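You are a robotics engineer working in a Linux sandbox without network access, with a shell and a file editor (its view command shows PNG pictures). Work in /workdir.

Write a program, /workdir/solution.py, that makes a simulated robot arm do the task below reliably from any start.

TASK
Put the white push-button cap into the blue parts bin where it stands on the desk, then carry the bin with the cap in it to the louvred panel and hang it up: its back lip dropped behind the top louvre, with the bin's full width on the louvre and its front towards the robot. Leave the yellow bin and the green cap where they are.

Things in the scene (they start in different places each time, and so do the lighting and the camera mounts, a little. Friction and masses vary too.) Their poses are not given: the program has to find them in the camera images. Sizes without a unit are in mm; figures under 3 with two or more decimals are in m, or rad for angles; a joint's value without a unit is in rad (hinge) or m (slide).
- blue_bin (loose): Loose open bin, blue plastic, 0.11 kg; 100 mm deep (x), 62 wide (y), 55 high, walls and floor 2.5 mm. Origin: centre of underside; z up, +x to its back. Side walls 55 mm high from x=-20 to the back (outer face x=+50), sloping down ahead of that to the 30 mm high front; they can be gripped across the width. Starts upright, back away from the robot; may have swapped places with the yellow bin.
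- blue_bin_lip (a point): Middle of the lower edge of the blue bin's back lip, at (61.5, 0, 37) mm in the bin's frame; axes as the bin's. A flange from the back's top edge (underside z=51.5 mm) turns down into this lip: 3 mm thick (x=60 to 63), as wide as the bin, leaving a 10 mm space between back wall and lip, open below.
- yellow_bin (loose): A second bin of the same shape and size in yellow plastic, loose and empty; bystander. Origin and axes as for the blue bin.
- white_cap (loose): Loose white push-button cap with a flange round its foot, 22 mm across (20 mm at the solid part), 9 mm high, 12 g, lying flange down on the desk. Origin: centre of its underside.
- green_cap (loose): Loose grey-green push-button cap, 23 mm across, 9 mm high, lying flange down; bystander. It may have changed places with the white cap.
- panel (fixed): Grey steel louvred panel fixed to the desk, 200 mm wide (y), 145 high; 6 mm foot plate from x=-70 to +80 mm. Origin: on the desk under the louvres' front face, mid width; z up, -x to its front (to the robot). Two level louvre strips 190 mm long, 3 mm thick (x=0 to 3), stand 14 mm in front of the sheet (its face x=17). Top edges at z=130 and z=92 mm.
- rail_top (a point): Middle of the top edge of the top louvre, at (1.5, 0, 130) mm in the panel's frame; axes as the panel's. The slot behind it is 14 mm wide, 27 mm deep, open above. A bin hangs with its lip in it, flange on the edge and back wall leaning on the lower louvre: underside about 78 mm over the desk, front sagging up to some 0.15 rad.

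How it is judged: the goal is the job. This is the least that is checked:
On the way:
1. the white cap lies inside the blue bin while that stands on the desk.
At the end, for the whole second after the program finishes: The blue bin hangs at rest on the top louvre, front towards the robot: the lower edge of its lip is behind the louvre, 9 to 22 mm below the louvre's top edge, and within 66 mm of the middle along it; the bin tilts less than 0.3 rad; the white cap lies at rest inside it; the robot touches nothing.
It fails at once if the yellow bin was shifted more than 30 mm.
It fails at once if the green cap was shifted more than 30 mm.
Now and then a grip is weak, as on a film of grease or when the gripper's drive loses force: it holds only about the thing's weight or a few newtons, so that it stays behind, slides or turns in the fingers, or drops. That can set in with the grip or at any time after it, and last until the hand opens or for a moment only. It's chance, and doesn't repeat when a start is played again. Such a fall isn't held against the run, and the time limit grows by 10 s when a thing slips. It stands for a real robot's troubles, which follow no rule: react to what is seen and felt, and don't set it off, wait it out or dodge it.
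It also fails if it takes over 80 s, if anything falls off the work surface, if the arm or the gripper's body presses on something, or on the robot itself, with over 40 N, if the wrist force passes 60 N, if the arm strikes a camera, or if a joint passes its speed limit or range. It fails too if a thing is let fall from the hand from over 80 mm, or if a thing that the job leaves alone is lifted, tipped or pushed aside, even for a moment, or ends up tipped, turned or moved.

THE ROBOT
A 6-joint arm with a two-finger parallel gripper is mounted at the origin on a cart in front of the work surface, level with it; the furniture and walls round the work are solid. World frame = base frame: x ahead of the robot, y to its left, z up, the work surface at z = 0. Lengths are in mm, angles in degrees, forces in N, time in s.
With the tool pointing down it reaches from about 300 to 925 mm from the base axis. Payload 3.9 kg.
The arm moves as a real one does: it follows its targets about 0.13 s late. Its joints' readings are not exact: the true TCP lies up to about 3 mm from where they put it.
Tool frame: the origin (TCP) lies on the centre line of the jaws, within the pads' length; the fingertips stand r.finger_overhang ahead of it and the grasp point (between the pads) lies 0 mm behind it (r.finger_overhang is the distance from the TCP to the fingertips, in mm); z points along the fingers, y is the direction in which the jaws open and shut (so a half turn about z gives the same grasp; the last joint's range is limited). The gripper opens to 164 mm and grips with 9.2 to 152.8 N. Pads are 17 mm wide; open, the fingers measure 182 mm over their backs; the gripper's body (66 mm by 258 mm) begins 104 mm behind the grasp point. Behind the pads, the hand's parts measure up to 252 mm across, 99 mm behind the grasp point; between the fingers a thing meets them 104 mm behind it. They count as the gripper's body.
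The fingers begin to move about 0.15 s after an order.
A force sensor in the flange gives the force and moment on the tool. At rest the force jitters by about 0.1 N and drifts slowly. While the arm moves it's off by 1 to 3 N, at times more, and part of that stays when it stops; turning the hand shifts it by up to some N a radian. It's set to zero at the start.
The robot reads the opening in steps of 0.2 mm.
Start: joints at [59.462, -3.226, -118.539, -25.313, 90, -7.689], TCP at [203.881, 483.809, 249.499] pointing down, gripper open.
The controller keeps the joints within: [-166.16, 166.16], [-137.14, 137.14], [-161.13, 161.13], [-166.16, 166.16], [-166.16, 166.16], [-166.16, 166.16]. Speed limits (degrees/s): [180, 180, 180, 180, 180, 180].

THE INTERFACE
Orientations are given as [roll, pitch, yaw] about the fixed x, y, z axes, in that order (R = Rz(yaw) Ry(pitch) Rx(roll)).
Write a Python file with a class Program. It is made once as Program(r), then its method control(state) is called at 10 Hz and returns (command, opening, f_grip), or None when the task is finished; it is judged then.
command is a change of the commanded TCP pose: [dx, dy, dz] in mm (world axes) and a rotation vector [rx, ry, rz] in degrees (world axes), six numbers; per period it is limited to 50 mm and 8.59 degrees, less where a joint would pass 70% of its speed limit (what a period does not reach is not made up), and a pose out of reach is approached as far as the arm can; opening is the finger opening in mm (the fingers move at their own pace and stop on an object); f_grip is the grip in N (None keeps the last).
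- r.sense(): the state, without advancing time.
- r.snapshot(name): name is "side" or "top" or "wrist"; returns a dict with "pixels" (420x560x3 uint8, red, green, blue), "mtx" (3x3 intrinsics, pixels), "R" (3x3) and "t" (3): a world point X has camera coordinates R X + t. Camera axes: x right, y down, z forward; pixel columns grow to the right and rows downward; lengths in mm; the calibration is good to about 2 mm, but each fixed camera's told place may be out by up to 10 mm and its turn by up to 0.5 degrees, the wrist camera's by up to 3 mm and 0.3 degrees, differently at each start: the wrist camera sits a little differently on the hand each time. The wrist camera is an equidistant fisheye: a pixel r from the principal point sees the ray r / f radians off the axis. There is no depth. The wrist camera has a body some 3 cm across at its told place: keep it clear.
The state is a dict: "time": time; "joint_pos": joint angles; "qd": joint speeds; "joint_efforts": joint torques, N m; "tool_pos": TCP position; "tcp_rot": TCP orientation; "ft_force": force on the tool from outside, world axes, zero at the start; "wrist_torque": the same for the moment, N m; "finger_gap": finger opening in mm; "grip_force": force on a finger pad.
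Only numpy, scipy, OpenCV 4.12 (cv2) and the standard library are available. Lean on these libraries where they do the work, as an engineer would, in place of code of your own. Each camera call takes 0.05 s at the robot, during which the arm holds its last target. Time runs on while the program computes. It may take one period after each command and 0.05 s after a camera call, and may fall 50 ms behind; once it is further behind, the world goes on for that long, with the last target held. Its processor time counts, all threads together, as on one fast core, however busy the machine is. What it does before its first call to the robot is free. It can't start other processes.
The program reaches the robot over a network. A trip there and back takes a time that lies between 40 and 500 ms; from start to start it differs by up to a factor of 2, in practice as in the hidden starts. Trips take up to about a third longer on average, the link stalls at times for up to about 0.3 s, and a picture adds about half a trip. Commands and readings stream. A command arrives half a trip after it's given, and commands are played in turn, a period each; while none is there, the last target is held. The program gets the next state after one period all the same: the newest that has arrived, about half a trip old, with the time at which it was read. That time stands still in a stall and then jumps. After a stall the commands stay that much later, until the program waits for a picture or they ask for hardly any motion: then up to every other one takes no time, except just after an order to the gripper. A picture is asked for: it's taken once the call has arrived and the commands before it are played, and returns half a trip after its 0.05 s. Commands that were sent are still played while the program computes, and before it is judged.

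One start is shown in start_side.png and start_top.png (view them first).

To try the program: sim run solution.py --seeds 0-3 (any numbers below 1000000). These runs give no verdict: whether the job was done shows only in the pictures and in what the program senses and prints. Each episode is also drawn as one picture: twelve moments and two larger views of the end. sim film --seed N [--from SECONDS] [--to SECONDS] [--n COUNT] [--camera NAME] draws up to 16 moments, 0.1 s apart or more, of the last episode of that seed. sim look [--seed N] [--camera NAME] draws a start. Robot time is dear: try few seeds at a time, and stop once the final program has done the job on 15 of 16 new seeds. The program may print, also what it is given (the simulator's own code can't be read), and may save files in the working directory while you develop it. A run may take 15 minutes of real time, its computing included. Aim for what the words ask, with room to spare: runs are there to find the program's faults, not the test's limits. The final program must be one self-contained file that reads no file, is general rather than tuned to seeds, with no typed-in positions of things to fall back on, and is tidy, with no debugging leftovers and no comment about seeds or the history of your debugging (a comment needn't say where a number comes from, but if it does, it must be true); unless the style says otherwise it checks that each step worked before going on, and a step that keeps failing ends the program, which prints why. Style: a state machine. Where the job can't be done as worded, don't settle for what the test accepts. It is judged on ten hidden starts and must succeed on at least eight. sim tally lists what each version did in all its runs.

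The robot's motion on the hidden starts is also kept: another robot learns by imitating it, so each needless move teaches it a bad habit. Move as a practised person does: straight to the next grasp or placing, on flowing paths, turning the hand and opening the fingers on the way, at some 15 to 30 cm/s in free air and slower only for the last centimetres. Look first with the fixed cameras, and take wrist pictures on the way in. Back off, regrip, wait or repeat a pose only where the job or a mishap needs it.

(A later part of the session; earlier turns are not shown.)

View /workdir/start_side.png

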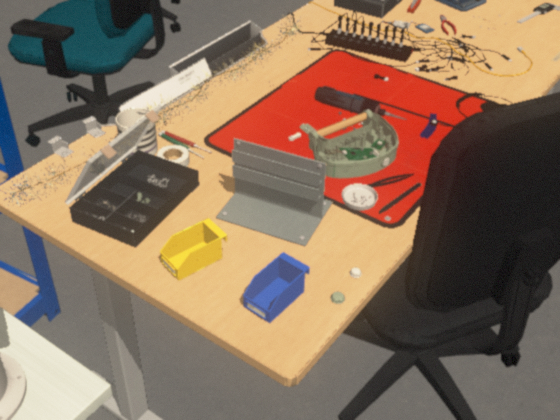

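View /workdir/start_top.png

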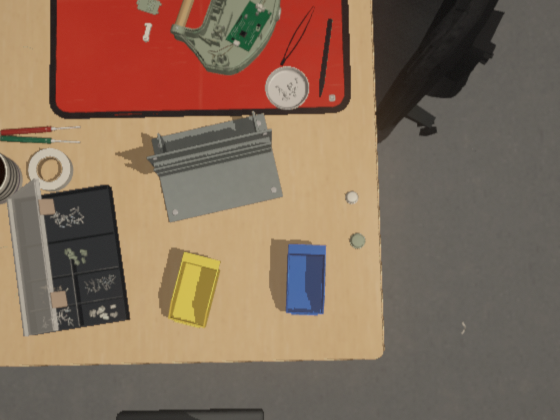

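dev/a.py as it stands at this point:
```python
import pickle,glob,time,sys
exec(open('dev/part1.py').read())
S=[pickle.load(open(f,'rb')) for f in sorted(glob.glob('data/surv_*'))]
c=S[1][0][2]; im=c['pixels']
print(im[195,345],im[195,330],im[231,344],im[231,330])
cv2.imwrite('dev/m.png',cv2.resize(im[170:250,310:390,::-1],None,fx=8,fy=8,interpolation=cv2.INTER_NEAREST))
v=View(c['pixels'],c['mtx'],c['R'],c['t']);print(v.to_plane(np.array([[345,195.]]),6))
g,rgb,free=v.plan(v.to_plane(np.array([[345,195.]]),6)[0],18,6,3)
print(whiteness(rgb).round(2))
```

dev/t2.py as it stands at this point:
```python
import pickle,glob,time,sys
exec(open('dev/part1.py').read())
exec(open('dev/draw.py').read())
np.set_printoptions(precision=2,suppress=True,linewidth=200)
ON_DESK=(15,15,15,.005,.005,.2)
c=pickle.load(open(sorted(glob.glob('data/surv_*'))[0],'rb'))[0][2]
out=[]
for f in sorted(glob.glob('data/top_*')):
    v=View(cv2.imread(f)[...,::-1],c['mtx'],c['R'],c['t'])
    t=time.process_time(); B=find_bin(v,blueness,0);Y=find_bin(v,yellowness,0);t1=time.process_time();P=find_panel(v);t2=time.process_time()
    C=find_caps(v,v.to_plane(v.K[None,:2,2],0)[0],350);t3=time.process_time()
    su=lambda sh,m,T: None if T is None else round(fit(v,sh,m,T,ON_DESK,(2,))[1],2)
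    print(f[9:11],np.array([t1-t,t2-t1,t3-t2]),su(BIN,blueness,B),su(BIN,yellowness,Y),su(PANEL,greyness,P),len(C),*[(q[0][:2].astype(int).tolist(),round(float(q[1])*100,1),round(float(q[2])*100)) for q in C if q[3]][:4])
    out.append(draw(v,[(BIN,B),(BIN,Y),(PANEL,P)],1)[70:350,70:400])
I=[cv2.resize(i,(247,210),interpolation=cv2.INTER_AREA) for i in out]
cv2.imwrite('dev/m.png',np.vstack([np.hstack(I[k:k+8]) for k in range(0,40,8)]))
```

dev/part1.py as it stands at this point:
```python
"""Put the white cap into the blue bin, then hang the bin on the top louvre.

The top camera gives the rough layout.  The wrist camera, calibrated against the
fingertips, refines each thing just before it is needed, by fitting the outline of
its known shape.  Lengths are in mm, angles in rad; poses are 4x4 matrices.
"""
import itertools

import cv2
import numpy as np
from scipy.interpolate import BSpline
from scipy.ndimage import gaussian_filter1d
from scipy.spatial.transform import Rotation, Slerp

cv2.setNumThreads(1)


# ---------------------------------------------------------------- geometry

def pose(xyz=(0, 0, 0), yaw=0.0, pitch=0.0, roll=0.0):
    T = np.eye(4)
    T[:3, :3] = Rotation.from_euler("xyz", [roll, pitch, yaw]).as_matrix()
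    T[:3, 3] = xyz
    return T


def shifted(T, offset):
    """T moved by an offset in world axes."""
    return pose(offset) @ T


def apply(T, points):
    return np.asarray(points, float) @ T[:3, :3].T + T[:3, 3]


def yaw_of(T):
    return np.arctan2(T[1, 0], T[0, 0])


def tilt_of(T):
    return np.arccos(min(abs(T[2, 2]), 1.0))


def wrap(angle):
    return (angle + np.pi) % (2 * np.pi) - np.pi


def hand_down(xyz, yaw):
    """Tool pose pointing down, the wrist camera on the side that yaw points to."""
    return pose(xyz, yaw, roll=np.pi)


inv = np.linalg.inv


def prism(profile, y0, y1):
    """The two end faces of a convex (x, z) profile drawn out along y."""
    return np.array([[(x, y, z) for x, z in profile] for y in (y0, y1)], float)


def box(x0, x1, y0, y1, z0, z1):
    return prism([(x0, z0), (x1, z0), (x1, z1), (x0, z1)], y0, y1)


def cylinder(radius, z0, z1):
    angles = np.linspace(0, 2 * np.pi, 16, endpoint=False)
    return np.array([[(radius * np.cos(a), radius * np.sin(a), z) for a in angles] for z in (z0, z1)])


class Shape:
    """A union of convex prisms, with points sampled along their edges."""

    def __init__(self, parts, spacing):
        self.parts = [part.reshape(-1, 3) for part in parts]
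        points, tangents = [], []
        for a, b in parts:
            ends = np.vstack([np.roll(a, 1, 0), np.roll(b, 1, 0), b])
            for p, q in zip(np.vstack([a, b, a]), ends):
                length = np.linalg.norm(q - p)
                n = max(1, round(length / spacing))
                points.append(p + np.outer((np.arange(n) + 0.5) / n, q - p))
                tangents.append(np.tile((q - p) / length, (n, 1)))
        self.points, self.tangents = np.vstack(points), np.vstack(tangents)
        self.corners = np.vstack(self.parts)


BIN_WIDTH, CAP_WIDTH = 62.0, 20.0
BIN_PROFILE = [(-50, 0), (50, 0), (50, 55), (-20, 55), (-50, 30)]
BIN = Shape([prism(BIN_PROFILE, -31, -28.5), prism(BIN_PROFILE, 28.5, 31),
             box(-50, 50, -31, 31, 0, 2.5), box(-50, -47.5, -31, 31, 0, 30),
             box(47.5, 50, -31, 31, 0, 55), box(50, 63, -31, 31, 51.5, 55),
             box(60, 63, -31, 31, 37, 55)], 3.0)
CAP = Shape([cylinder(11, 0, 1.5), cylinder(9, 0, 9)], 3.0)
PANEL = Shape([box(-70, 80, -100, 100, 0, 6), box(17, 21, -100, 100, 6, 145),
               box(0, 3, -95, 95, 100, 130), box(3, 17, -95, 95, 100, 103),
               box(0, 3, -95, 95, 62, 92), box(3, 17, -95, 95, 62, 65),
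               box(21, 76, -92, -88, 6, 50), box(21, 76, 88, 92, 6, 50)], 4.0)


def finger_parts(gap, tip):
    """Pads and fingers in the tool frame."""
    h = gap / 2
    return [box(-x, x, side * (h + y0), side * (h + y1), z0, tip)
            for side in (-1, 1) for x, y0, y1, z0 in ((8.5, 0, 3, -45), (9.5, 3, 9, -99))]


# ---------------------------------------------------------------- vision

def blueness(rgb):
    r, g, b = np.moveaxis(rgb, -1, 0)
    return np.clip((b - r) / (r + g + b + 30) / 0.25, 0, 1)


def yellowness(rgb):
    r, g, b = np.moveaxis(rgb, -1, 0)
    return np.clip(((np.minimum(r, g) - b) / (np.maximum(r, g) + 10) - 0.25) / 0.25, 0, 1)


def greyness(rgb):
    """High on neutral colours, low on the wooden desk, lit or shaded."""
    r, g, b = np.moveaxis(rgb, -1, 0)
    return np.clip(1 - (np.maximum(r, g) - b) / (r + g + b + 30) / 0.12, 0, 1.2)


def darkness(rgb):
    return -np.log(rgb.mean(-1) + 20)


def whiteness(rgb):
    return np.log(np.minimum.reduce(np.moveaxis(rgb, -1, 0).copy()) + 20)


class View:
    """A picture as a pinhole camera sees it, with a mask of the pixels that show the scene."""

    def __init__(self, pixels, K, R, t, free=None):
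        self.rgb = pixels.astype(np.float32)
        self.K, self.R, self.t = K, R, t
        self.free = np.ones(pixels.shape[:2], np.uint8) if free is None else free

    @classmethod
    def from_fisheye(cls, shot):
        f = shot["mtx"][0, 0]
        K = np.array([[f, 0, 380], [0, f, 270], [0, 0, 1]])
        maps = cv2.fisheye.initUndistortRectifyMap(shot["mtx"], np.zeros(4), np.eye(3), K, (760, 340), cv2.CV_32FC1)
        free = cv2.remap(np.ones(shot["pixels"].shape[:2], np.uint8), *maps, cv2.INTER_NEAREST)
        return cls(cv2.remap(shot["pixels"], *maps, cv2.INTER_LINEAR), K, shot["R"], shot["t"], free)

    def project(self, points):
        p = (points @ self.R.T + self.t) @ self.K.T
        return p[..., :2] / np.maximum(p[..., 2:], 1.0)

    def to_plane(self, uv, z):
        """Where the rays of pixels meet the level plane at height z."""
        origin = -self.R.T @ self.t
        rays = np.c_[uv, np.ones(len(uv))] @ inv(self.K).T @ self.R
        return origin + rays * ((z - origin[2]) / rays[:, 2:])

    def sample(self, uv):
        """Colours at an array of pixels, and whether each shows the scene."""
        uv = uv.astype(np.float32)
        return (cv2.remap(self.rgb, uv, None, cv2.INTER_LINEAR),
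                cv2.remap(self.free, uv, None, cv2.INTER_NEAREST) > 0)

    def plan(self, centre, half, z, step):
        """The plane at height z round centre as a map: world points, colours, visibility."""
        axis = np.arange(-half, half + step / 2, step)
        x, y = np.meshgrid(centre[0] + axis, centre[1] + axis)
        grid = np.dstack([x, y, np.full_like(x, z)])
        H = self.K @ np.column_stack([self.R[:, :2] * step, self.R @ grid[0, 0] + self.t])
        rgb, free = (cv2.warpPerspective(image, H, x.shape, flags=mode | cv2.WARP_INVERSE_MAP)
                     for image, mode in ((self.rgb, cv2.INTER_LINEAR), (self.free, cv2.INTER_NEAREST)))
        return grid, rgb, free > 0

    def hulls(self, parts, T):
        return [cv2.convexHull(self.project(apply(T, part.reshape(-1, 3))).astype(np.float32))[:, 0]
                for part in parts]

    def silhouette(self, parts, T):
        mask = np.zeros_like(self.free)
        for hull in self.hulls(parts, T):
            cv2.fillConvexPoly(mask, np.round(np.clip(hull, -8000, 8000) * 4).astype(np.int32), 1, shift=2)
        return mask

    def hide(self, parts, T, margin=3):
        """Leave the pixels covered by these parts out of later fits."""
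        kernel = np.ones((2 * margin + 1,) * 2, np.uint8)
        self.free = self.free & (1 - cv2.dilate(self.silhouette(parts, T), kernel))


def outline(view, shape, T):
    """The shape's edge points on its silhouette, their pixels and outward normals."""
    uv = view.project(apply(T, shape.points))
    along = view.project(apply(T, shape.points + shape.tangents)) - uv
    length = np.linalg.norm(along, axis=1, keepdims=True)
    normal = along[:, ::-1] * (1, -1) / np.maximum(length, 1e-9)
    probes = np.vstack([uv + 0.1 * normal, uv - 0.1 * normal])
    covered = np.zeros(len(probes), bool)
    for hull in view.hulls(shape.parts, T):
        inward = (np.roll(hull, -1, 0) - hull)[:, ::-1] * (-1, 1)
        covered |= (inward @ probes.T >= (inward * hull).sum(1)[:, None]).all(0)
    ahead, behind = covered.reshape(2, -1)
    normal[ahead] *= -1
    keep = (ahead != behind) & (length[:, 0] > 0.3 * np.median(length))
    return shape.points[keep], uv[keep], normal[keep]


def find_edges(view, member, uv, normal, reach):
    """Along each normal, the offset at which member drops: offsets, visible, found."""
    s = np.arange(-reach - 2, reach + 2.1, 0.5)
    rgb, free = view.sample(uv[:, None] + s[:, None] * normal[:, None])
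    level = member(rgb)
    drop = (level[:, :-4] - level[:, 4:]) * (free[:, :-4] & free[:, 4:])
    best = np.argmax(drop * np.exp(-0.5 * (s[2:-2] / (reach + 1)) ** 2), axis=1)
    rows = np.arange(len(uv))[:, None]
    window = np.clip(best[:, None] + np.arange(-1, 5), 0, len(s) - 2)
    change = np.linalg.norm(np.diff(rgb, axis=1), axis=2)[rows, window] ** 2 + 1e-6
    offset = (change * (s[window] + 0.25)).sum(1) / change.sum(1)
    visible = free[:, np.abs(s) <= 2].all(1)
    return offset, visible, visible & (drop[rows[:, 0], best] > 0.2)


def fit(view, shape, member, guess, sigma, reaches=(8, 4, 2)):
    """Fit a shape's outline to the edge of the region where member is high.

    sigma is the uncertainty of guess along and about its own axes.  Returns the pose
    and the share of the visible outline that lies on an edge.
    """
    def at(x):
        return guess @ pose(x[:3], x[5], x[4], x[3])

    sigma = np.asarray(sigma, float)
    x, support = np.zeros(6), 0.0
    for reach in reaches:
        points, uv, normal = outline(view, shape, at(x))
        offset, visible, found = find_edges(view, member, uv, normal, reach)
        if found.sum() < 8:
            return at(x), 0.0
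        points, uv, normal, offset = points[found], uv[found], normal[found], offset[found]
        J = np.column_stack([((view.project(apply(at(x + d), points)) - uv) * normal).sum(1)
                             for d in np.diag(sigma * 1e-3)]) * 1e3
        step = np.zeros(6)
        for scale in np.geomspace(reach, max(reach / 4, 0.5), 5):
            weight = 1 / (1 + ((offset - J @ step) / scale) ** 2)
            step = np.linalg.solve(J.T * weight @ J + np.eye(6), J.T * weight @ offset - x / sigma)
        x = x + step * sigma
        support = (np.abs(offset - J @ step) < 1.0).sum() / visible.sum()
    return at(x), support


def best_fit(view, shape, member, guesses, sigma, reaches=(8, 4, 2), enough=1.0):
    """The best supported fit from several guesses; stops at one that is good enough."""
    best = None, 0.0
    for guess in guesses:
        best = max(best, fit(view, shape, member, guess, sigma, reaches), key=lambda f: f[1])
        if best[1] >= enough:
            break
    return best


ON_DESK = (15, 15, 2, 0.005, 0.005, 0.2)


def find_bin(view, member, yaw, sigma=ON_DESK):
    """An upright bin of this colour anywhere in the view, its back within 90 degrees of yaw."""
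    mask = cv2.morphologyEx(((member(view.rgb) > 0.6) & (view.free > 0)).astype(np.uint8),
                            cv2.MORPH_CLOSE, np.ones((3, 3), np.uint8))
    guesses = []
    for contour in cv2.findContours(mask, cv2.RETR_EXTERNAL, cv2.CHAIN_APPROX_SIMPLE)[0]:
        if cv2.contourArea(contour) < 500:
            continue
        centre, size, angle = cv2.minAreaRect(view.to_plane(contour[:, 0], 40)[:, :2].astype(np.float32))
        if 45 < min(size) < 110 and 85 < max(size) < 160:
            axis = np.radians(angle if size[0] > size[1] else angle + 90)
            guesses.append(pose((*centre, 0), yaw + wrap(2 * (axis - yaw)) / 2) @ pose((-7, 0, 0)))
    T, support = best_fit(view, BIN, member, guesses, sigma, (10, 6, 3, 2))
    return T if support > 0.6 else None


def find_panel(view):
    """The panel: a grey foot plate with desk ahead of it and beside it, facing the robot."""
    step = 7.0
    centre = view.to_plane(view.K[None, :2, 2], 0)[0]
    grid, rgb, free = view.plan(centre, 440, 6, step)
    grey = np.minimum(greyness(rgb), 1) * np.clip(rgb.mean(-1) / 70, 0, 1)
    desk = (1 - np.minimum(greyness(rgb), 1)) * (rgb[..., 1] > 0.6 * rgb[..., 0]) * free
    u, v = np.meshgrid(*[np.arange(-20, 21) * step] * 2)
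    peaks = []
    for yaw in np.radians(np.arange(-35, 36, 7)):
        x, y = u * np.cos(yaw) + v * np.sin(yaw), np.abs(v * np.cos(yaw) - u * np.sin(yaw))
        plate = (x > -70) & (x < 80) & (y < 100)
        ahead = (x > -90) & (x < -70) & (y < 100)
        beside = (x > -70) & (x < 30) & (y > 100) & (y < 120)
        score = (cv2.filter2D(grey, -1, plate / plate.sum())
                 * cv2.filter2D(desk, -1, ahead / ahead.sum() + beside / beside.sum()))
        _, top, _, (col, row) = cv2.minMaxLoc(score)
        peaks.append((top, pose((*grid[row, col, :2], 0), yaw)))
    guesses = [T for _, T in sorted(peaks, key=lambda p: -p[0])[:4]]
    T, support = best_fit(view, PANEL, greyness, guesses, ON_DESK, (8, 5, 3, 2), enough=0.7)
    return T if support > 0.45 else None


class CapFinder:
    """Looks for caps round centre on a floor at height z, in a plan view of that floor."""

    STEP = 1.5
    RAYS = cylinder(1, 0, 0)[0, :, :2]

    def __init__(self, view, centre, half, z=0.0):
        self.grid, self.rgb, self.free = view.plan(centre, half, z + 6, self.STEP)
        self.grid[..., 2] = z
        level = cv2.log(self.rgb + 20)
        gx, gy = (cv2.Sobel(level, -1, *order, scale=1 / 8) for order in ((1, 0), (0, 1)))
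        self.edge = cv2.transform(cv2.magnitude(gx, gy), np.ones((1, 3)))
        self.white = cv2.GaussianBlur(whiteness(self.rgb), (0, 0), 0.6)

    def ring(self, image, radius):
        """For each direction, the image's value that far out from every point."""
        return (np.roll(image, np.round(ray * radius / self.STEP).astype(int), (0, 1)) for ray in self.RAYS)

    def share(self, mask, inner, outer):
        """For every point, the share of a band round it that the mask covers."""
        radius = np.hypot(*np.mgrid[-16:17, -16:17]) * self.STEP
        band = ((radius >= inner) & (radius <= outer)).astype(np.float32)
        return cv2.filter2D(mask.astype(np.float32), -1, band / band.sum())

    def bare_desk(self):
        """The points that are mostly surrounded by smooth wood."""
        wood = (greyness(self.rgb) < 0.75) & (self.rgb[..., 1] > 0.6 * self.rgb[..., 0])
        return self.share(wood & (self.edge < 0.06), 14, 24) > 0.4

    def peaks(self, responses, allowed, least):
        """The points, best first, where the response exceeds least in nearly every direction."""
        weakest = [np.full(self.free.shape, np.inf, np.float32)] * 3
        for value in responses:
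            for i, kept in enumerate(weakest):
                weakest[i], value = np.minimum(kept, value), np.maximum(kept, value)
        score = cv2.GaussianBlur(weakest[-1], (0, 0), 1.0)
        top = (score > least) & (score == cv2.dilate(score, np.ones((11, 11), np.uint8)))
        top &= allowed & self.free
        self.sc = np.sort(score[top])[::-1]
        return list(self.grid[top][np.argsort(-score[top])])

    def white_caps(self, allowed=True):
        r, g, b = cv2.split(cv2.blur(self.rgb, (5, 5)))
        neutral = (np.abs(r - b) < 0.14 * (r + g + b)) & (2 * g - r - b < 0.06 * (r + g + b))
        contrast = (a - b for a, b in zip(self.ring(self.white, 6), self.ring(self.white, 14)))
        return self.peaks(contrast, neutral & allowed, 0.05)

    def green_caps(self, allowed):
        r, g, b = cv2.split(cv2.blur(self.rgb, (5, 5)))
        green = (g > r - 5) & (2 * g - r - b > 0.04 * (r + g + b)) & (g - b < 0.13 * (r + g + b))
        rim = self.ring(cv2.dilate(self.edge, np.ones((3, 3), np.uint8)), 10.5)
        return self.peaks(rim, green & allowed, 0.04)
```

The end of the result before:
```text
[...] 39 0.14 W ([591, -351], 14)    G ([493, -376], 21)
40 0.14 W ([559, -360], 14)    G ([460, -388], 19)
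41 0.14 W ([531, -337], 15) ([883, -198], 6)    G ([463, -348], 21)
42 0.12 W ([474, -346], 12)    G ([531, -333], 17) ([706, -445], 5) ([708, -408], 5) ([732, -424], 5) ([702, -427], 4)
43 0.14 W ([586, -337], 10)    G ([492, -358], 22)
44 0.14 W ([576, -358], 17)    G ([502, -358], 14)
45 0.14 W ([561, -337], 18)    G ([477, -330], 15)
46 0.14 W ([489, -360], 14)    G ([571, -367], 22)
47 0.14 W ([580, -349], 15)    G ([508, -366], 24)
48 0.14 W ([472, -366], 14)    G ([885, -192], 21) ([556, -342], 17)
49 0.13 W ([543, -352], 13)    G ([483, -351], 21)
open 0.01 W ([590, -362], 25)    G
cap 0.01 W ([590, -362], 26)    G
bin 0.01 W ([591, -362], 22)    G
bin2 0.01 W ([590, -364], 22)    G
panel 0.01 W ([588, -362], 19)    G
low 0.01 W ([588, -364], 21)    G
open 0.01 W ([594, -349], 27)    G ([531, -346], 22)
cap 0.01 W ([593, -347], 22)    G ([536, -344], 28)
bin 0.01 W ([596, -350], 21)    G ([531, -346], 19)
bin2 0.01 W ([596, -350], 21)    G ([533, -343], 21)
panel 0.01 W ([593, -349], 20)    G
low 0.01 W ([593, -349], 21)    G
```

```bash
cd /workdir; python3 - <<'E'
s=open('dev/part1.py').read()
s=s.replace("        self.sc = np.sort(score[top])[::-1]\n","")
s=s.replace("self.ring(self.white, 6), self.ring(self.white, 14)","self.ring(self.white, 5), self.ring(self.white, 14)")
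s=s.replace("CAP = Shape([cylinder(11, 0, 1.5), cylinder(9, 0, 9)], 3.0)\n","CAP = Shape([box(-11, 11, -11, 11, 0, 9)], 8.0)\n")
a=s.index("def cylinder"); b=s.index("class Shape"); s=s[:a]+s[b:]
s=s.replace("RAYS = cylinder(1, 0, 0)[0, :, :2]","RAYS = [np.array([np.cos(a), np.sin(a)]) for a in np.arange(16) * np.pi / 8]")
s=s.replace("import itertools\n","import itertools\nfrom collections import Counter\n")
a=s.index("def finger_parts"); b=s.index("# ---------------------------------------------------------------- vision")
s=s[:a]+'''HOOK = np.array([55.0, 0, 51.5])  # bin frame: the middle of the flange's underside
LIP = np.array([61.5, 0, 37.0])
RAIL_TOP = np.array([1.5, 0, 130.0])  # panel frame


def hand_points(gap, tip):
    """Points on the fingers and on the underside of the gripper's body, in the tool frame."""
    fingers = [(x, side * (gap / 2 + y), z) for x in (-9.5, 0, 9.5) for side in (-1, 1)
               for y in (0, 11) for z in (tip, -15, -45)]
    body = itertools.product((-33, 0, 33), np.linspace(-129, 129, 9), (-102,))
    return np.array(fingers + list(body))


def box_distance(points, T, low, high):
    """Distance of points from a box given in the frame T; negative inside."""
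    local = apply(inv(T), points)
    d = np.maximum(low - local, local - high)
    return np.linalg.norm(np.maximum(d, 0), axis=-1) + np.minimum(d.max(-1), 0)


def bounds(corners):
    return corners.min(0), corners.max(0)


def in_bin(point, T):
    x, y, _ = apply(inv(T), point)
    return abs(x) < 45 and abs(y) < 26


'''+s[b:]
a=s.index("def find_bin"); b=s.index("def find_panel")
s=s[:a]+'''def find_bin(view, member, yaw):
    """An upright bin of this colour anywhere in the view, its back within 90 degrees of yaw."""
    mask = cv2.morphologyEx(((member(view.rgb) > 0.6) & (view.free > 0)).astype(np.uint8),
                            cv2.MORPH_CLOSE, np.ones((3, 3), np.uint8))
    guesses = []
    for contour in cv2.findContours(mask, cv2.RETR_EXTERNAL, cv2.CHAIN_APPROX_SIMPLE)[0]:
        if cv2.contourArea(contour) < 500:
            continue
        centre, size, angle = cv2.minAreaRect(view.to_plane(contour[:, 0], 45)[:, :2].astype(np.float32))
        for axis, (length, width) in ((angle, size), (angle + 90, size[::-1])):
            if 50 < width < 105 and 0.8 * width < length < 160:
                heading = yaw + wrap(2 * (np.radians(axis) - yaw)) / 2
                guesses.append(pose((*centre, 0), heading) @ pose((length / 2 - 63, 0, 0)))
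    T, support = best_fit(view, BIN, member, guesses, ON_DESK, (10, 6, 3, 2))
    return T if support > 0.6 else None


def find_pads(view, tool, gap, tip):
    """How far the black finger pads appear from where the tool pose puts them (camera axes)."""
    reach = 9
    pads = [box(-8.5, 8.5, side * gap / 2, side * (gap / 2 + 3), -45, tip) for side in (-1, 1)]
    inside = view.silhouette(pads, tool) & view.free
    around = cv2.dilate(inside, np.ones((5, 5), np.uint8)) & view.free & (1 - inside)
    x, y, w, h = cv2.boundingRect(around)
    template = (inside / inside.sum() - around / around.sum())[y:y + h, x:x + w].astype(np.float32)
    patch = darkness(view.rgb[y - reach:y + h + reach, x - reach:x + w + reach])
    _, contrast, _, place = cv2.minMaxLoc(cv2.matchTemplate(patch, template, cv2.TM_CCORR))
    shift = np.array(place) - reach
    if contrast < 0.25 or np.abs(shift).max() == reach:
        return None
    depth = (view.R @ apply(tool, (0, 0, tip)) + view.t)[2]
    return np.r_[shift * depth / view.K[0, 0], 0]


'''+s[b:]
open('dev/part1.py','w').write(s)
E
cat > dev/part2.py <<'E'


# ---------------------------------------------------------------- paths

PERIOD = 0.1
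FREE_SPEED, CARRY_SPEED, TOUCH_SPEED = 290.0, 240.0, 35.0
ACCELERATION, TURN_RATE = 800.0, 1.0
UP = np.array([0, 0, 1.0])


class Path:
    """A smooth way between two tool poses, drawn towards the points in via."""

    def __init__(self, start, goal, via=()):
        controls = np.array([start[:3, 3], *via, goal[:3, 3]])
        degree = min(2, len(controls) - 1)
        knots = np.r_[[0] * degree, np.linspace(0, 1, len(controls) - degree + 1), [1] * degree]
        self.points = BSpline(knots, controls, degree)(np.linspace(0, 1, 150))
        self.arc = np.r_[0, np.cumsum(np.linalg.norm(np.diff(self.points, axis=0), axis=1) + 1e-6)]
        self.length = self.arc[-1]
        ends = Rotation.from_matrix([start[:3, :3], goal[:3, :3]])
        self.turn, self.angle = Slerp([0, 1], ends), (ends[1] * ends[0].inv()).magnitude()

    def poses(self, arc):
        T = np.tile(np.eye(4), (len(arc), 1, 1))
        u = np.clip(arc / self.length, 0, 1)
        T[:, :3, :3] = self.turn(u * u * (3 - 2 * u)).as_matrix()
        T[:, :3, 3] = np.column_stack([np.interp(arc, self.arc, axis) for axis in self.points.T])
        return T

    def sweep(self, points):
        """Where points of the tool frame pass, at even steps along the way."""
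        T = self.poses(np.linspace(0, self.length, 30))
        return points @ T[:, :3, :3].transpose(0, 2, 1) + T[:, None, :3, 3]

    def timed(self, speed, gentle):
        """One pose a period, slowing for bends and, if gentle, for the last centimetres."""
        arc, ds = np.linspace(0, self.length, 200, retstep=True)
        xyz = gaussian_filter1d(self.poses(arc)[:, :3, 3], 2, axis=0, mode="nearest")
        bend = np.pad(np.linalg.norm(np.diff(xyz, 2, axis=0), axis=1)[8:-8], 9) / ds ** 2
        v = np.minimum(speed, np.sqrt(0.7 * ACCELERATION / (bend + 1e-9)))
        if gentle:
            v = np.minimum(v, TOUCH_SPEED + 5 * (self.length - arc))
        v[[0, -1]] = 0
        v = np.sqrt((v ** 2 + 2 * ACCELERATION * np.abs(arc[:, None] - arc)).min(1))
        t = np.r_[0, np.cumsum(2 * ds / (v[1:] + v[:-1]))]
        steps = int(np.ceil(max(t[-1], 1.5 * self.angle / TURN_RATE) / PERIOD))
        progress = np.interp(np.linspace(0, t[-1], steps + 1), t, arc)
        return self.poses((progress + np.r_[progress[1:], self.length]) / 2)


def crossings(start, goal):
    """Via points for the ways from start to goal that are worth trying."""
    p, q = start[:3, 3], goal[:3, 3]
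    top = max(p[2], q[2])
    a, b = np.r_[p[:2], top], np.r_[q[:2], top]
    aside = np.cross(UP, b - a) / max(np.linalg.norm(b - a), 150)
    yield [a] if top - p[2] > 10 else [a + 0.6 * (b - a)]
    for early, bow in itertools.product((0.35, 0.12), (0, 45, -45, 90, -90)):
        yield [a, a + early * (b - a + 2 * bow * aside), a + 0.7 * (b - a) + bow * aside]
    for extra in (35, 110):
        yield [a + extra * UP + share * (b - a) for share in (0, 0.2, 0.8, 1)]


# ---------------------------------------------------------------- the job

GRIP_FORCE = 22.0
CAP_OPENING, CAP_RELEASE, BIN_OPENING = 38.0, 26.0, 84.0
TIP_CLEARANCE = 3.7  # fingertips over the floor when taking the cap
HOVER = 85.0  # TCP height at which a held cap clears the bins
OVERVIEW = 160.0  # TCP height at which the fingers clear the panel
CAP_PLACE = np.array([22.0, 0, 4.5])  # bin frame: where the cap's underside is let go
BIN_GRASP = np.array([11.0, 0, 26.0])  # bin frame: over the centre of mass, deep on the walls
STAND_OFF = np.array([-28.0, 0, 22.5])  # panel frame, from the rail: the flange before hooking in
SEATED = np.array([0.3, 0, 1.0])  # likewise when it is let go
MAX_VISITS = 6


class Failure(Exception):
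    """The job cannot go on."""


class Slipped(Exception):
    """The fingers have lost what they held."""


class Bumped(Exception):
    """The hand has met something."""


class Program:
    """A state machine: each state is a generator that yields commands and returns the next state.

    look > reach_cap > pick_cap > carry_cap > place_cap > check_bin > pick_bin > carry_bin
    > align > hook > check_hook > release > check_result.  Mishaps lead to find_cap, find_bin,
    back_out or set_down, which rejoin that chain.
    """

    def __init__(self, r):
        self.r = r
        self.tip = r.finger_overhang
        self.state = r.sense()
        self.home = self.target = self.sensed_pose()
        self.opening = self.state["finger_gap"]
        self.held = None  # width of the thing in the fingers
        self.hand_eye = None  # the tool's pose in the wrist camera's frame, as told
        self.mount_error = None  # of the wrist camera, from the fingertips
        self.top_error = np.zeros(3)  # of the top camera, from the wrist camera
        self.cap = self.bin = self.yellow = self.panel = None
        self.green = []
        self.grip = None  # the held bin's pose in the tool frame
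        self.cap_misses = self.shifts = 0
        self.commands = self.run()

    def control(self, state):
        self.state = state
        command = next(self.commands, None)
        return None if command is None else (command, self.opening, GRIP_FORCE)

    def run(self):
        state, visits = self.look, Counter()
        try:
            while state:
                visits[state] += 1
                if visits[state] > MAX_VISITS:
                    raise Failure("this step keeps failing")
                try:
                    state = yield from state()
                except Slipped:
                    print(f"{state.__name__}: lost the grip")
                    state = self.find_cap if self.held == CAP_WIDTH else self.find_bin
                    self.held = None
                except Bumped:
                    print(f"{state.__name__}: met something")
                    state = self.back_off
        except Failure as why:
            print(f"Stopped in {state.__name__}: {why}.")

    # ------------------------------------------------------------ moving

    def sensed_pose(self):
        return pose(self.state["tool_pos"], *np.radians(self.state["tcp_rot"][::-1]))

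    def step_to(self, T):
        turn = Rotation.from_matrix(T[:3, :3] @ self.target[:3, :3].T).as_rotvec(degrees=True)
        command = np.r_[T[:3, 3] - self.target[:3, 3], turn]
        self.target = T
        return command

    def move(self, goal, via=(), speed=FREE_SPEED, gentle=False, max_force=18.0):
        """Follow a path, watching the finger gap and the wrist force."""
        poses = Path(self.target, goal, via).timed(speed, gentle)
        rest = np.array(self.state["ft_force"])
        for i, T in enumerate(poses):
            yield self.step_to(T)
            if np.linalg.norm(self.state["ft_force"] - rest) > max_force:
                for back in poses[max(i - 5, 0):i][::-1]:
                    yield self.step_to(back)
                raise Bumped
            if self.held and self.state["finger_gap"] < self.held - 6:
                if i + 1 < len(poses):
                    ahead = poses[i + 1][:3, 3] - T[:3, 3]
                    for share in (0.6, 0.25):
                        yield self.step_to(shifted(self.target, share * ahead))
                raise Slipped

    def obstacles(self, blue=True):
        """The known things as boxes: (pose, low corner, high corner)."""
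        boxes = [(self.panel, *bounds(part)) for part in PANEL.parts]
        boxes += [(pose(point), *bounds(CAP.corners)) for point in self.green]
        for T in (self.yellow, self.bin if blue else None):
            if T is not None:
                boxes += [(T, *bounds(part)) for part in BIN.parts]
        return boxes

    def clearance(self, points, blue=True):
        """Distance of sets of points (last but one axis) from the known things."""
        return np.min([box_distance(points, *b).min(-1) for b in self.obstacles(blue)], axis=0)

    def plan(self, start, goal):
        """Via points of the shortest clear way; a load is kept from over the yellow bin if possible."""
        load = {None: np.empty((0, 3)), CAP_WIDTH: CAP.corners + (0, 0, self.tip - 4)}.get(self.held)
        if load is None:
            load = apply(self.grip, BIN.points[::14])
        points = np.vstack([hand_points(self.held or self.opening, self.tip), load])
        ways = []
        for via in crossings(start, goal):
            path = Path(start, goal, via)
            cost = path.length
            if self.held and self.yellow is not None:
                shadow = path.sweep(load) * (1, 1, 0) + 25 * UP
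                cost *= 1 + np.mean(box_distance(shadow, self.yellow, *bounds(BIN.corners)).min(-1) < 5)
            ways.append((cost, path, via))
        for _, path, via in sorted(ways, key=lambda way: way[0]):
            room = self.clearance(path.sweep(points), blue=self.held != BIN_WIDTH)
            if room.min() > min(9, room[0] - 1.5, room[-1] - 1.5):
                return via
        raise Failure("there is no clear way")

    def travel(self, goal):
        yield from self.move(goal, self.plan(self.target, goal), CARRY_SPEED if self.held else FREE_SPEED)

    def close_on(self, width):
        """Close the fingers; returns whether they stopped on a thing of this width."""
        self.opening = width - 15
        for _ in range(25):
            before = self.state
            yield np.zeros(6)
            gap = self.state["finger_gap"]
            stopped = self.state["time"] > before["time"] and abs(gap - before["finger_gap"]) < 0.3
            if abs(gap - width) < 3.5 and (stopped or self.state["grip_force"] > GRIP_FORCE / 2):
                self.held = width
                return True
            if gap < width - 6:
                break
        return False

    def open_to(self, opening):
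        self.opening, self.held = opening, None
        enough = (opening + self.state["finger_gap"]) / 2 - 1
        for _ in range(25):
            yield np.zeros(6)
            if self.state["finger_gap"] > enough:
                return
        raise Failure("the fingers do not open")

    # ------------------------------------------------------------ seeing

    def top_view(self):
        shot = self.r.snapshot("top")
        return View(shot["pixels"], shot["mtx"], shot["R"], shot["t"] - shot["R"] @ self.top_error)

    def wrist_view(self):
        """A wrist picture with the hand masked out, and the tool's pose when it was taken."""
        shot = self.r.snapshot("wrist")
        self.state = self.r.sense()
        gap = self.state["finger_gap"]
        camera = np.eye(4)
        camera[:3, :3], camera[:3, 3] = shot["R"], shot["t"]
        if self.hand_eye is None:
            self.hand_eye = camera @ self.sensed_pose()
        tool = inv(camera) @ self.hand_eye
        view = View.from_fisheye(shot)
        view.hide([box(-31, 31, -140, 140, -180, -104)], tool, 0)
        if self.mount_error is None and abs(gap - self.opening) < 1:
            self.mount_error = find_pads(view, tool, gap, self.tip)
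        if self.mount_error is not None:
            view.t = view.t + self.mount_error
        span = max(gap, self.opening) / 2 + 12
        view.hide([box(-10, 10, -span, span, -104, self.tip), box(-31, 31, -140, 140, -180, -104)], tool, 2)
        return view, tool

    def floor_at(self, point):
        """Height of whatever a thing at this place lies on."""
        if any(T is not None and in_bin(point, T) for T in (self.bin, self.yellow)):
            return 2.5
        on_plate = box_distance(np.r_[point[:2], 3], self.panel, *bounds(PANEL.parts[0])) < 4
        return 6.0 if on_plate else 0.0

    def spot_cap(self, view, centre, half):
        """The white cap on the desk, on the foot plate or in a bin, or None."""
        finder = CapFinder(view, centre, half)
        for point in finder.white_caps(finder.bare_desk()):
            return point
        for point in finder.white_caps():
            floor = self.floor_at(point)
            x, y, _ = np.abs(apply(inv(self.panel), point))
            by_screw = floor == 6 and x > 45 and y > 72
            if floor > 0 and not by_screw:
                return np.r_[point[:2], floor]
        return None

    def cap_in(self, view, T):
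        """Whether the white cap is seen in a bin with this pose."""
        centre = apply(T, (0, 0, 2.5))
        return any(in_bin(point, T) for point in CapFinder(view, centre, 75, centre[2]).white_caps())

    def see_standing_bin(self, view):
        """Refine the blue bin's pose; returns whether it is there."""
        T, support = fit(view, BIN, blueness, self.bin, (10, 10, 4, 0.005, 0.005, 0.1), (14, 8, 4, 2))
        if support > 0.7:
            self.bin = T
        return support > 0.7

    def see_raised_bin(self, view, expected):
        """The blue bin near this pose, where it may have slid down or tipped; None if not seen."""
        guesses = (expected @ pose(BIN_GRASP - slide * UP, pitch=pitch) @ pose(-BIN_GRASP)
                   for slide in (0, 15, 30) for pitch in (0, -0.3, 0.3, -0.6, 0.6))
        T, support = best_fit(view, BIN, blueness, guesses, (10, 3, 10, 0.01, 0.15, 0.03), (14, 8, 4, 2), 0.88)
        return T if support > 0.7 else None

    def see_panel(self, view, held_bin):
        """Refine the panel's pose from the part that the bin does not cover."""
        view.hide(BIN.parts, held_bin)
        guesses = (self.panel @ pose((x, y, 0)) for x, y in ((0, 0), (10, 0), (-10, 0), (0, 10), (0, -10)))
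        T, support = best_fit(view, PANEL, greyness, guesses, (8, 8, 4, 0.005, 0.005, 0.04), (12, 6, 3, 2), 0.7)
        if support > 0.5:
            self.panel = T
        return support > 0.5

    def lip_place(self, T):
        """The lip of a bin at T: whether it is over the slot, and how far below the louvre's top."""
        x, y, z = apply(inv(self.panel) @ T, LIP)
        return 3 < x < 17 and abs(y) < 60, RAIL_TOP[2] - z

    def hanging_pose(self):
        return self.panel @ pose(RAIL_TOP, pitch=-0.08) @ pose(-HOOK)

    # ------------------------------------------------------------ poses of the hand

    def at_bin(self, point):
        """The hand over a point of the standing bin, whose z is taken from the work surface."""
        return hand_down((*apply(self.bin, point)[:2], point[2]), yaw_of(self.bin))

    def at_rail(self, offset):
        """The hand holding the bin square to the panel, its flange at this offset from the rail."""
        level = hand_down((0, 0, 0), 0) @ self.grip
        tipped = np.arcsin(-level[2, 0])
        turn = pose(yaw=yaw_of(self.panel), pitch=-tipped * (abs(tipped) > 0.05))
        T = turn @ hand_down((0, 0, 0), -yaw_of(level))
        return shifted(T, apply(self.panel, RAIL_TOP + offset) - apply(T @ self.grip, HOOK))

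    def cap_grasp(self):
        """The pose and opening for taking the cap: turned as for the bin, unless something is in the way."""
        z = self.cap[2] + self.tip + TIP_CLEARANCE - min(self.cap_misses, 2) * 0.8
        best = -np.inf, None, None
        for turn, opening in itertools.product(sorted(np.radians(range(-90, 91, 15)), key=abs), (CAP_OPENING, 28)):
            T = hand_down((*self.cap[:2], z), yaw_of(self.bin) + turn)
            room = self.clearance(apply(T, hand_points(opening, self.tip)) + 8 * UP)
            best = max(best, (room, T, opening), key=lambda grasp: grasp[0])
            if room > 4:
                break
        if best[0] < 0:
            raise Failure("there is no room for the fingers round the cap")
        return best[1:]

    def overview(self, point):
        """A hand pose from which the wrist camera sees the surroundings of a point."""
        return hand_down((*point[:2], OVERVIEW), yaw_of(self.target)) @ pose((-60, 0, 0))

    def clear_of_top_camera(self):
        return hand_down(0.75 * self.home[:3, 3] + 0.25 * self.target[:3, 3], yaw_of(self.target))

    # ------------------------------------------------------------ states: the cap

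    def look(self):
        view = self.top_view()
        self.bin, self.panel = find_bin(view, blueness, 0), find_panel(view)
        self.yellow = find_bin(view, yellowness, 0)
        if self.bin is not None and self.panel is not None:
            finder = CapFinder(view, (self.bin + self.panel)[:3, 3] / 2, 360)
            bare = finder.bare_desk()
            self.green = finder.green_caps(bare)[:3]
            for self.cap in finder.white_caps(bare):
                return self.reach_cap
        print("look: the blue bin, the panel or the white cap is not seen")
        yield np.zeros(6)
        return self.look

    def reach_cap(self):
        grasp, self.opening = self.cap_grasp()
        yield from self.travel(grasp @ pose((-30, 0, self.tip - HOVER)))
        view, _ = self.wrist_view()
        seen = self.spot_cap(view, self.cap, 60)
        if seen is None:
            return self.find_cap
        if not self.top_error.any():
            self.correct_layout(seen - self.cap)
        self.cap = seen
        return self.pick_cap

    def correct_layout(self, offset):
        """Shift what the top camera saw by its error, as found with the wrist camera."""
        self.top_error = offset * (1, 1, 0)
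        self.bin, self.panel, self.yellow = (None if T is None else shifted(T, self.top_error)
                                             for T in (self.bin, self.panel, self.yellow))
        self.green = [point + self.top_error for point in self.green]

    def pick_cap(self):
        grasp, self.opening = self.cap_grasp()
        tight = self.clearance(self.cap[None] + 20 * UP) < 30
        above = [grasp[:3, 3] + height * UP for height in ((70, 45) if tight else (40,))]
        yield from self.move(grasp, above, gentle=True)
        if (yield from self.close_on(CAP_WIDTH)):
            return self.carry_cap
        print("pick_cap: the fingers did not close on the cap")
        self.cap_misses += 1
        yield from self.open_to(CAP_RELEASE)
        return self.find_cap

    def carry_cap(self):
        yield from self.travel(self.at_bin((CAP_PLACE[0] - 12, 0, HOVER)))
        view, _ = self.wrist_view()
        if not self.see_standing_bin(view):
            found = find_bin(view, blueness, yaw_of(self.bin))
            if found is None:
                raise Failure("the blue bin is not seen")
            self.bin = found
            return self.carry_cap
        return self.place_cap

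    def place_cap(self):
        goal = self.at_bin(CAP_PLACE + (self.floor_at(self.bin[:3, 3] + (0, 0, 0)) - 2.5 + self.tip + TIP_CLEARANCE) * UP)
        yield from self.move(goal, [self.at_bin((CAP_PLACE[0], 0, HOVER - 12))[:3, 3], goal[:3, 3] + 40 * UP],
                             gentle=True)
        yield from self.open_to(CAP_RELEASE)
        yield from self.move(self.at_bin((BIN_GRASP[0] - 4, 0, HOVER - 5)), [goal[:3, 3] + 25 * UP])
        return self.check_bin

    # ------------------------------------------------------------ states: the bin

    def check_bin(self):
        self.opening = BIN_OPENING
        yield np.zeros(6)
        view, _ = self.wrist_view()
        if not self.see_standing_bin(view):
            return self.find_bin
        if not self.cap_in(view, self.bin):
            print("check_bin: the cap is not seen in the bin")
            return self.find_cap
        return self.pick_bin

    def pick_bin(self):
        yield from self.open_to(BIN_OPENING)
        grasp = self.at_bin(BIN_GRASP)
        yield from self.move(grasp, [grasp[:3, 3] + 45 * UP], gentle=True)
        if not (yield from self.close_on(BIN_WIDTH)):
            print("pick_bin: the fingers did not close on the bin")
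            yield from self.open_to(BIN_OPENING)
            return self.find_bin
        self.grip, self.shifts = inv(grasp) @ self.bin, 0
        return self.carry_bin

    def carry_bin(self):
        yield from self.travel(self.at_rail(STAND_OFF))
        return self.align

    def align(self):
        view, tool = self.wrist_view()
        seen = self.see_raised_bin(view, tool @ self.grip)
        if seen is None:
            print("align: the bin is not seen in the hand")
            return self.set_down
        self.grip = inv(tool) @ seen
        if not self.see_panel(view, seen):
            print("align: the panel is not seen well")
            return self.back_out
        if tilt_of(self.grip) > 0.45 or inv(self.grip)[2, 3] > 50 or self.shifts >= 2:
            print("align: the bin has slipped too far")
            return self.set_down
        ready = self.at_rail(STAND_OFF)
        change = inv(self.target) @ ready
        if np.linalg.norm(change[:3, 3]) > 12 or tilt_of(change) > 0.12:
            self.shifts += 1
            yield from self.move(ready)
            return self.align
        return self.hook

    def hook(self):
        over = SEATED + (0, 0, STAND_OFF[2] - SEATED[2])
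        via = [self.at_rail(over + offset)[:3, 3] for offset in ((-22, 0, 0), (-12, 0, 0), (0, 0, 0), (0, 0, -10))]
        try:
            yield from self.move(self.at_rail(SEATED), via, speed=70, gentle=True, max_force=12)
        except Bumped:
            print("hook: the bin met the panel")
        return self.check_hook

    def check_hook(self):
        view, tool = self.wrist_view()
        seen = self.see_raised_bin(view, tool @ self.grip)
        if seen is None:
            return self.back_out
        self.grip = inv(tool) @ seen
        self.see_panel(view, seen)
        over_slot, depth = self.lip_place(seen)
        if over_slot and depth > 9:
            return self.release
        if over_slot and depth > 2:
            yield from self.move(shifted(self.target, (depth - 13) * UP), speed=TOUCH_SPEED)
            return self.check_hook
        print("check_hook: the lip is not in the slot")
        return self.back_out

    def release(self):
        yield from self.open_to(BIN_OPENING)
        away = hand_down(self.target[:3, 3], yaw_of(self.panel)) @ pose((-40, 0, -60))
        yield from self.move(away, [self.target[:3, 3] + 25 * UP])
        return self.check_result

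    def check_result(self):
        yield np.zeros(6)
        view, _ = self.wrist_view()
        seen = self.see_raised_bin(view, self.hanging_pose())
        if seen is None or not self.hangs(seen):
            print("check_result: the bin does not hang on the louvre")
            return self.find_bin
        if not self.cap_in(view, seen):
            raise Failure("the bin hangs, but the cap is not seen in it")
        print("Done: the bin hangs on the top louvre with the cap in it.")
        return None

    def hangs(self, T):
        over_slot, depth = self.lip_place(T)
        return over_slot and 7 < depth < 24 and tilt_of(T) < 0.3

    # ------------------------------------------------------------ states: mishaps

    def back_off(self):
        """After a collision: rise clear, then go on from a fresh look."""
        if self.held == BIN_WIDTH:
            return self.set_down
        yield from self.move(shifted(self.target, max(HOVER - self.target[2, 3], 10) * UP), max_force=np.inf)
        return self.carry_cap if self.held else self.find_cap

    def back_out(self):
        """Lift the lip clear of the louvre and return to the stand-off."""
        ready = self.at_rail(STAND_OFF)
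        top = np.r_[self.target[:2, 3], max(ready[2, 3], self.target[2, 3])]
        self.shifts += 1
        yield from self.move(ready, [top - 3 * UP, top, top], speed=90)
        return self.align

    def set_down(self):
        """Return the bin to where it stood, to take it afresh."""
        T = pose(self.bin[:3, 3], yaw_of(self.bin)) @ inv(self.grip)
        if tilt_of(T) > 0.5:
            T = self.at_bin(BIN_GRASP)
        T = shifted(T, (self.bin[2, 3] + 3 - apply(T @ self.grip, BIN.corners)[:, 2].min()) * UP)
        yield from self.move(T, self.plan(T, self.target)[::-1], CARRY_SPEED, gentle=True, max_force=np.inf)
        yield from self.open_to(BIN_OPENING)
        yield from self.move(self.at_bin((BIN_GRASP[0] - 4, 0, HOVER)), [T[:3, 3] + 40 * UP])
        return self.check_bin

    def searching_views(self, places):
        """Hand poses and cameras for a search: the wrist camera over each place, then the top camera."""
        for place in places:
            yield self.overview(place), lambda: self.wrist_view()[0]
        yield self.clear_of_top_camera(), self.top_view

    def find_cap(self):
        lost_at = self.state["tool_pos"]
        for goal, camera in self.searching_views([lost_at, self.bin[:3, 3]]):
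            yield from self.travel(goal)
            self.opening = CAP_OPENING
            seen = self.spot_cap(camera(), lost_at, 360)
            if seen is None:
                continue
            self.cap = seen
            if not in_bin(seen, self.bin):
                return self.reach_cap
            self.opening = BIN_OPENING
            yield from self.travel(self.at_bin((BIN_GRASP[0] - 15, 0, HOVER)))
            return self.see_bin_with_cap
        raise Failure("the white cap is not found")

    def see_bin_with_cap(self):
        """Refine the pose of a bin in which the cap has just been seen."""
        yield np.zeros(6)
        return self.pick_bin if self.see_standing_bin(self.wrist_view()[0]) else self.find_bin

    def find_bin(self):
        heading = yaw_of(self.target)
        for goal, camera in self.searching_views([self.state["tool_pos"]]):
            self.opening = BIN_OPENING
            yield from self.move(goal, [np.r_[self.target[:2, 3], goal[2, 3]]])
            view = camera()
            seen, support = fit(view, BIN, blueness, self.hanging_pose(), (5, 10, 3, 0.01, 0.08, 0.03), (10, 5, 2))
            if support > 0.8 and self.hangs(seen):
                return self.check_result
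            seen = find_bin(view, blueness, heading)
            if seen is not None:
                self.bin = seen
                yield from self.travel(self.at_bin((BIN_GRASP[0] - 15, 0, HOVER)))
                return self.check_bin
        raise Failure("the blue bin is not found standing upright")
E
cat dev/part1.py dev/part2.py > solution.py
cat > dev/wrap_head.py <<'E'


import pickle, time as _t
np.set_printoptions(precision=2,suppress=True,linewidth=200)
def desc(T):
    return None if T is None else np.r_[T[:3,3],np.degrees(Rotation.from_matrix(T[:3,:3]).as_euler('xyz'))].round(1)
_fit=fit
VERB=[False]
def fit(view,shape,member,guess,sigma,reaches=(8,4,2)):
    T,s=_fit(view,shape,member,guess,sigma,reaches)
    if VERB[0]: print('      fit',member.__name__[:4],desc(T),round(float(s),2))
    return T,s
class R:
    def __init__(s,r,log): s.r=r; s.log=log; s.finger_overhang=r.finger_overhang
    def sense(s): return s.r.sense()
    def snapshot(s,n):
        c=s.r.snapshot(n); s.log['shots'].append((s.log['st'],n,c,s.r.sense())); return c
Base=Program
class Program(Base):
    def __init__(s,r):
        s.log={'shots':[],'trace':[],'st':''}
        s.name='/workdir/data/run_%d.pkl'%(_t.time_ns()//1000%10**10)
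        for n in 'look reach_cap pick_cap carry_cap place_cap check_bin pick_bin carry_bin align hook check_hook release check_result back_off back_out set_down find_cap see_bin_with_cap find_bin'.split():
            if hasattr(s,n): setattr(s,n,s.wrapped(n,getattr(s,n)))
        super().__init__(R(r,s.log))
        print(s.name)
    def wrapped(s,n,f):
        def g():
            s.log['st']=n; VERB[0]=n!='look' and VERBOSE
            st=s.state
            if VERBOSE: print('%5.1f %s'%(st['time'],n),desc(s.target)[[0,1,2,4,5]],'gap %.1f gf %.1f'%(st['finger_gap'],st['grip_force']),st['ft_force'].round(1))
            else: print('%s@%.1f'%(n,st['time']),end=' ')
            out=yield from f()
            if n=='reach_cap' and VERBOSE: print('      mount',s.mount_error,'top',s.top_error,'cap',s.cap,'he',inv(s.hand_eye)[:3,3])
            if n in('pick_bin','align','check_hook'): print('      grip',desc(inv(s.grip)), 'hook',apply(inv(s.panel)@s.target@s.grip,HOOK)-RAIL_TOP if n=='check_hook' else '')
            return out
        g.__name__=n
        return g
    def inject(s,out): return out
    def control(s,st):
        t=_t.process_time()
        out=super().control(st)
        if out is not None: out=s.inject(out)
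        s.log['trace'].append((s.log['st'],st,s.target.copy(),s.opening,_t.process_time()-t))
        if out is None: pickle.dump(s.log,open(s.name,'wb'))
        return out
E
cat > dev/mk.sh <<'E'
cd /workdir; (cat solution.py dev/wrap_head.py; echo "VERBOSE=${1:-True}"; [ -n "$2" ] && cat $2) > dev/w.py; true
E
sh dev/mk.sh; sim run dev/w.py --seeds 1-2
```

```text
seed 1: ran (18.8 s, 0.66 s of it while the program computed)
  peaks (forces smoothed over 0.04 s; joint_speed as a share of its limit): {'wrist_N': 24.0, 'joint_speed': 0.24}
  printed:
    /workdir/data/run_7709560398.pkl
      0.0 look [203.7 483.5 249.    0.1  67.2] gap 164.1 gf 0.0 [0. 0. 0.]
      0.0 reach_cap [203.7 483.5 249.    0.1  67.2] gap 164.1 gf 0.0 [0. 0. 0.]
          mount None top [  6. -12.   0.] cap [ 589.72 -362.5     0.  ] he [  67.24  -11.58 -224.52]
      4.7 pick_cap [ 553.7 -351.7   88.7    0.     2.3] gap 38.0 gf 0.0 [-5.7 -0.3 -0.1]
      6.4 carry_cap [ 589.7 -362.5   14.7    0.     2.3] gap 17.4 gf 22.0 [-6.8 -0.2  1.3]
          fit blue [ 444.4 -278.2   -0.7   -0.4    0.     2.6] 1.0
      8.0 place_cap [ 455.  -277.6   85.     0.     2.3] gap 17.4 gf 22.0 [-5.7 -0.2 -0.1]
     10.0 check_bin [ 451.5 -277.2   80.     0.     2.6] gap 26.0 gf 0.0 [-5.1 -0.5 -0. ]
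          fit blue [ 444.9 -278.1   -0.5   -0.4    0.     2.5] 1.0
     10.4 pick_bin [ 451.5 -277.2   80.     0.     2.6] gap 31.0 gf 0.0 [-5.5 -0.1  0. ]
          grip [  11.    -0.    26.5 -179.6   -0.    -0. ] hook 
     12.0 carry_bin [ 455.9 -277.4   26.     0.     2.5] gap 61.8 gf 22.0 [-5.9 -0.8  1.4]
     14.0 align [590.4 -49.6 124.9   0.   11.4] gap 61.8 gf 22.0 [-4.2 -0.5 -0.4]
          fit blue [579.9 -55.3  98.4  -0.6  -0.9  11.7] 1.0
          fit grey [659.7 -34.   -0.7   0.1  -0.1  11.1] 0.75
          grip [  13.    -5.6   24.8 -179.4    0.9   -0.2] hook 
     14.3 hook [590.4 -49.6 124.9   0.   11.4] gap 61.8 gf 22.0 [-5.2 -0.7 -1. ]
     15.4 check_hook [621.6 -47.7 103.    0.   10.9] gap 61.8 gf 22.0 [-11.1  -2.2   4. ]
          fit blue [610.9 -48.8  80.7  -0.7  -0.4  11.1] 1.0
          fit grey [659.4 -33.8  -0.8  -0.   -0.4  11.1] 0.65
          fit grey [659.4 -33.9  -0.8   0.1  -0.3  11.2] 0.63
          fit grey [659.4 -33.8  -0.9  -0.1  -0.4  11.1] 0.66
          fit grey [659.3 -33.8  -0.8  -0.1  -0.4  11.1] 0.65
          fit grey [659.4 -33.8  -0.9  -0.1  -0.4  11.1] 0.65
          grip [  13.1   -5.6   24.2 -179.4    0.4   -0.2] hook [ 1.35 -0.6   1.44]
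     15.7 release [621.6 -47.7 103.    0.   10.9] gap 61.8 gf 22.0 [-20.5  -0.   14.6]
     17.0 check_result [582.4 -55.4 163.    0.   11.1] gap 84.0 gf 0.0 [-5.3 -1.   1.3]
          fit blue [618.5 -52.4  70.5   0.3  -8.3  11. ] 1.0
    Done: the bin hangs on the top louvre with the cap in it.
seed 2: ran (29.07 s, 0.57 s of it while the program computed)
  peaks (forces smoothed over 0.04 s; joint_speed as a share of its limit): {'wrist_N': 27.7, 'joint_speed': 0.26}
  printed:
    /workdir/data/run_7709559713.pkl
      0.0 look [203.7 483.5 249.    0.1  67.2] gap 164.1 gf 0.0 [0. 0. 0.]
      0.0 reach_cap [203.7 483.5 249.    0.1  67.2] gap 164.1 gf 0.0 [0. 0. 0.]
          mount None top [-9.  -4.5  0. ] cap [ 519.47 -361.55    0.  ] he [  66.56  -11.55 -224.66]
      4.6 pick_cap [ 498.9 -351.9   88.7    0.    -9.8] gap 38.0 gf 0.0 [-2.1 -0.6  0.7]
      6.0 carry_cap [ 519.5 -361.5   14.7    0.    -9.8] gap 17.1 gf 22.1 [-2.3 -1.7  1. ]
    carry_cap: lost the grip
      6.9 find_cap [ 506.6 -343.6   84.6    0.    -9.8] gap 5.0 gf 0.0 [-2.  -1.5  1.3]
      8.2 reach_cap [ 457.3 -346.6  160.     0.    -9.8] gap 5.0 gf 0.0 [-2.2 -1.6 -0. ]
          mount None top [-9.  -4.5  0. ] cap [ 516.47 -361.33    0.  ] he [  66.56  -11.55 -224.66]
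      9.5 pick_cap [ 488.4 -354.7   88.7    0.    -9.8] gap 38.0 gf 0.0 [-2.5 -1.5  0.2]
     11.0 carry_cap [ 516.5 -361.3   14.7    0.    -9.8] gap 16.9 gf 21.9 [-1.6 -1.4  0.3]
    carry_cap: lost the grip
     11.8 find_cap [ 504.3 -343.7   84.6    0.    -9.8] gap 5.0 gf 0.0 [-2.4 -1.1  0.8]
     13.1 reach_cap [ 454.7 -346.6  160.     0.    -9.8] gap 5.0 gf 0.0 [-2.1 -1.1 -0.1]
          mount None top [-9.  -4.5  0. ] cap [ 516.85 -361.38    0.  ] he [  66.56  -11.55 -224.66]
     14.4 pick_cap [ 488.8 -354.8   88.7    0.    -9.8] gap 38.0 gf 0.0 [-2.2 -1.  -0. ]
     15.9 carry_cap [ 516.8 -361.4   14.7    0.    -9.8] gap 16.9 gf 21.9 [-2.3 -1.   0.4]
          fit blue [ 435.7 -257.8   -1.6   -0.3    0.   -10. ] 1.0
     17.7 place_cap [ 446.6 -260.4   85.     0.    -9.8] gap 16.9 gf 21.9 [-2.1 -1.3 -0.2]
     19.9 check_bin [ 442.7 -258.6   80.     0.   -10. ] gap 26.0 gf 0.0 [-2.6 -0.8 -0.9]
          fit blue [ 435.7 -257.9   -1.6   -0.3    0.   -10.1] 1.0
     20.4 pick_bin [ 442.7 -258.6   80.     0.   -10. ] gap 34.1 gf 0.0 [-2.4 -1.3 -0.6]
          grip [  11.    -0.    27.6 -179.7   -0.    -0. ] hook 
     22.0 carry_bin [ 446.5 -259.7   26.     0.   -10.1] gap 61.8 gf 22.0 [-2.7 -1.5  1.3]
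     23.9 align [ 580.4 -103.4  129.7    0.   -10.4] gap 61.8 gf 22.0 [-2.1 -1.  -1.4]
          fit blue [ 570.6 -107.5  101.2   -0.4   -1.7  -10. ] 1.0
          fit grey [ 649.2 -114.6   -1.1   -0.1   -0.2  -10.8] 0.8
          grip [  13.2   -2.9   26.3 -179.6    1.7   -0.3] hook 
     24.2 hook [ 580.4 -103.4  129.7    0.   -10.4] gap 61.8 gf 22.0 [-2.  -0.8 -1.1]
     25.3 check_hook [ 609.5 -110.1  103.5    0.   -11.1] gap 61.8 gf 22.0 [-2.4 -1.4 -2.4]
          fit blue [ 599.4 -109.3   78.7   -0.5   -1.8  -10.8] 1.0
          fit grey [ 648.9 -114.7   -1.8    0.    -0.4  -10.7] 0.8
          grip [  13.3   -3.1   26.  -179.6    1.8   -0.2] hook [0.68 0.46 2.12]
     25.8 release [ 609.5 -110.1  103.5    0.   -11.1] gap 61.8 gf 22.0 [-22.    3.3  15.9]
     27.0 check_result [ 570.2 -102.7  163.5    0.   -10.7] gap 84.0 gf 0.0 [-1.5 -1.2 -0.1]
          fit blue [ 600.4 -109.4   69.5    0.1   -9.6  -10.6] 1.0
    Done: the bin hangs on the top louvre with the cap in it.
seed 1 drawn, picture: /workdir/pics/film_6_1.png
seed 2 drawn, picture: /workdir/pics/film_6_2.png
2 run
```

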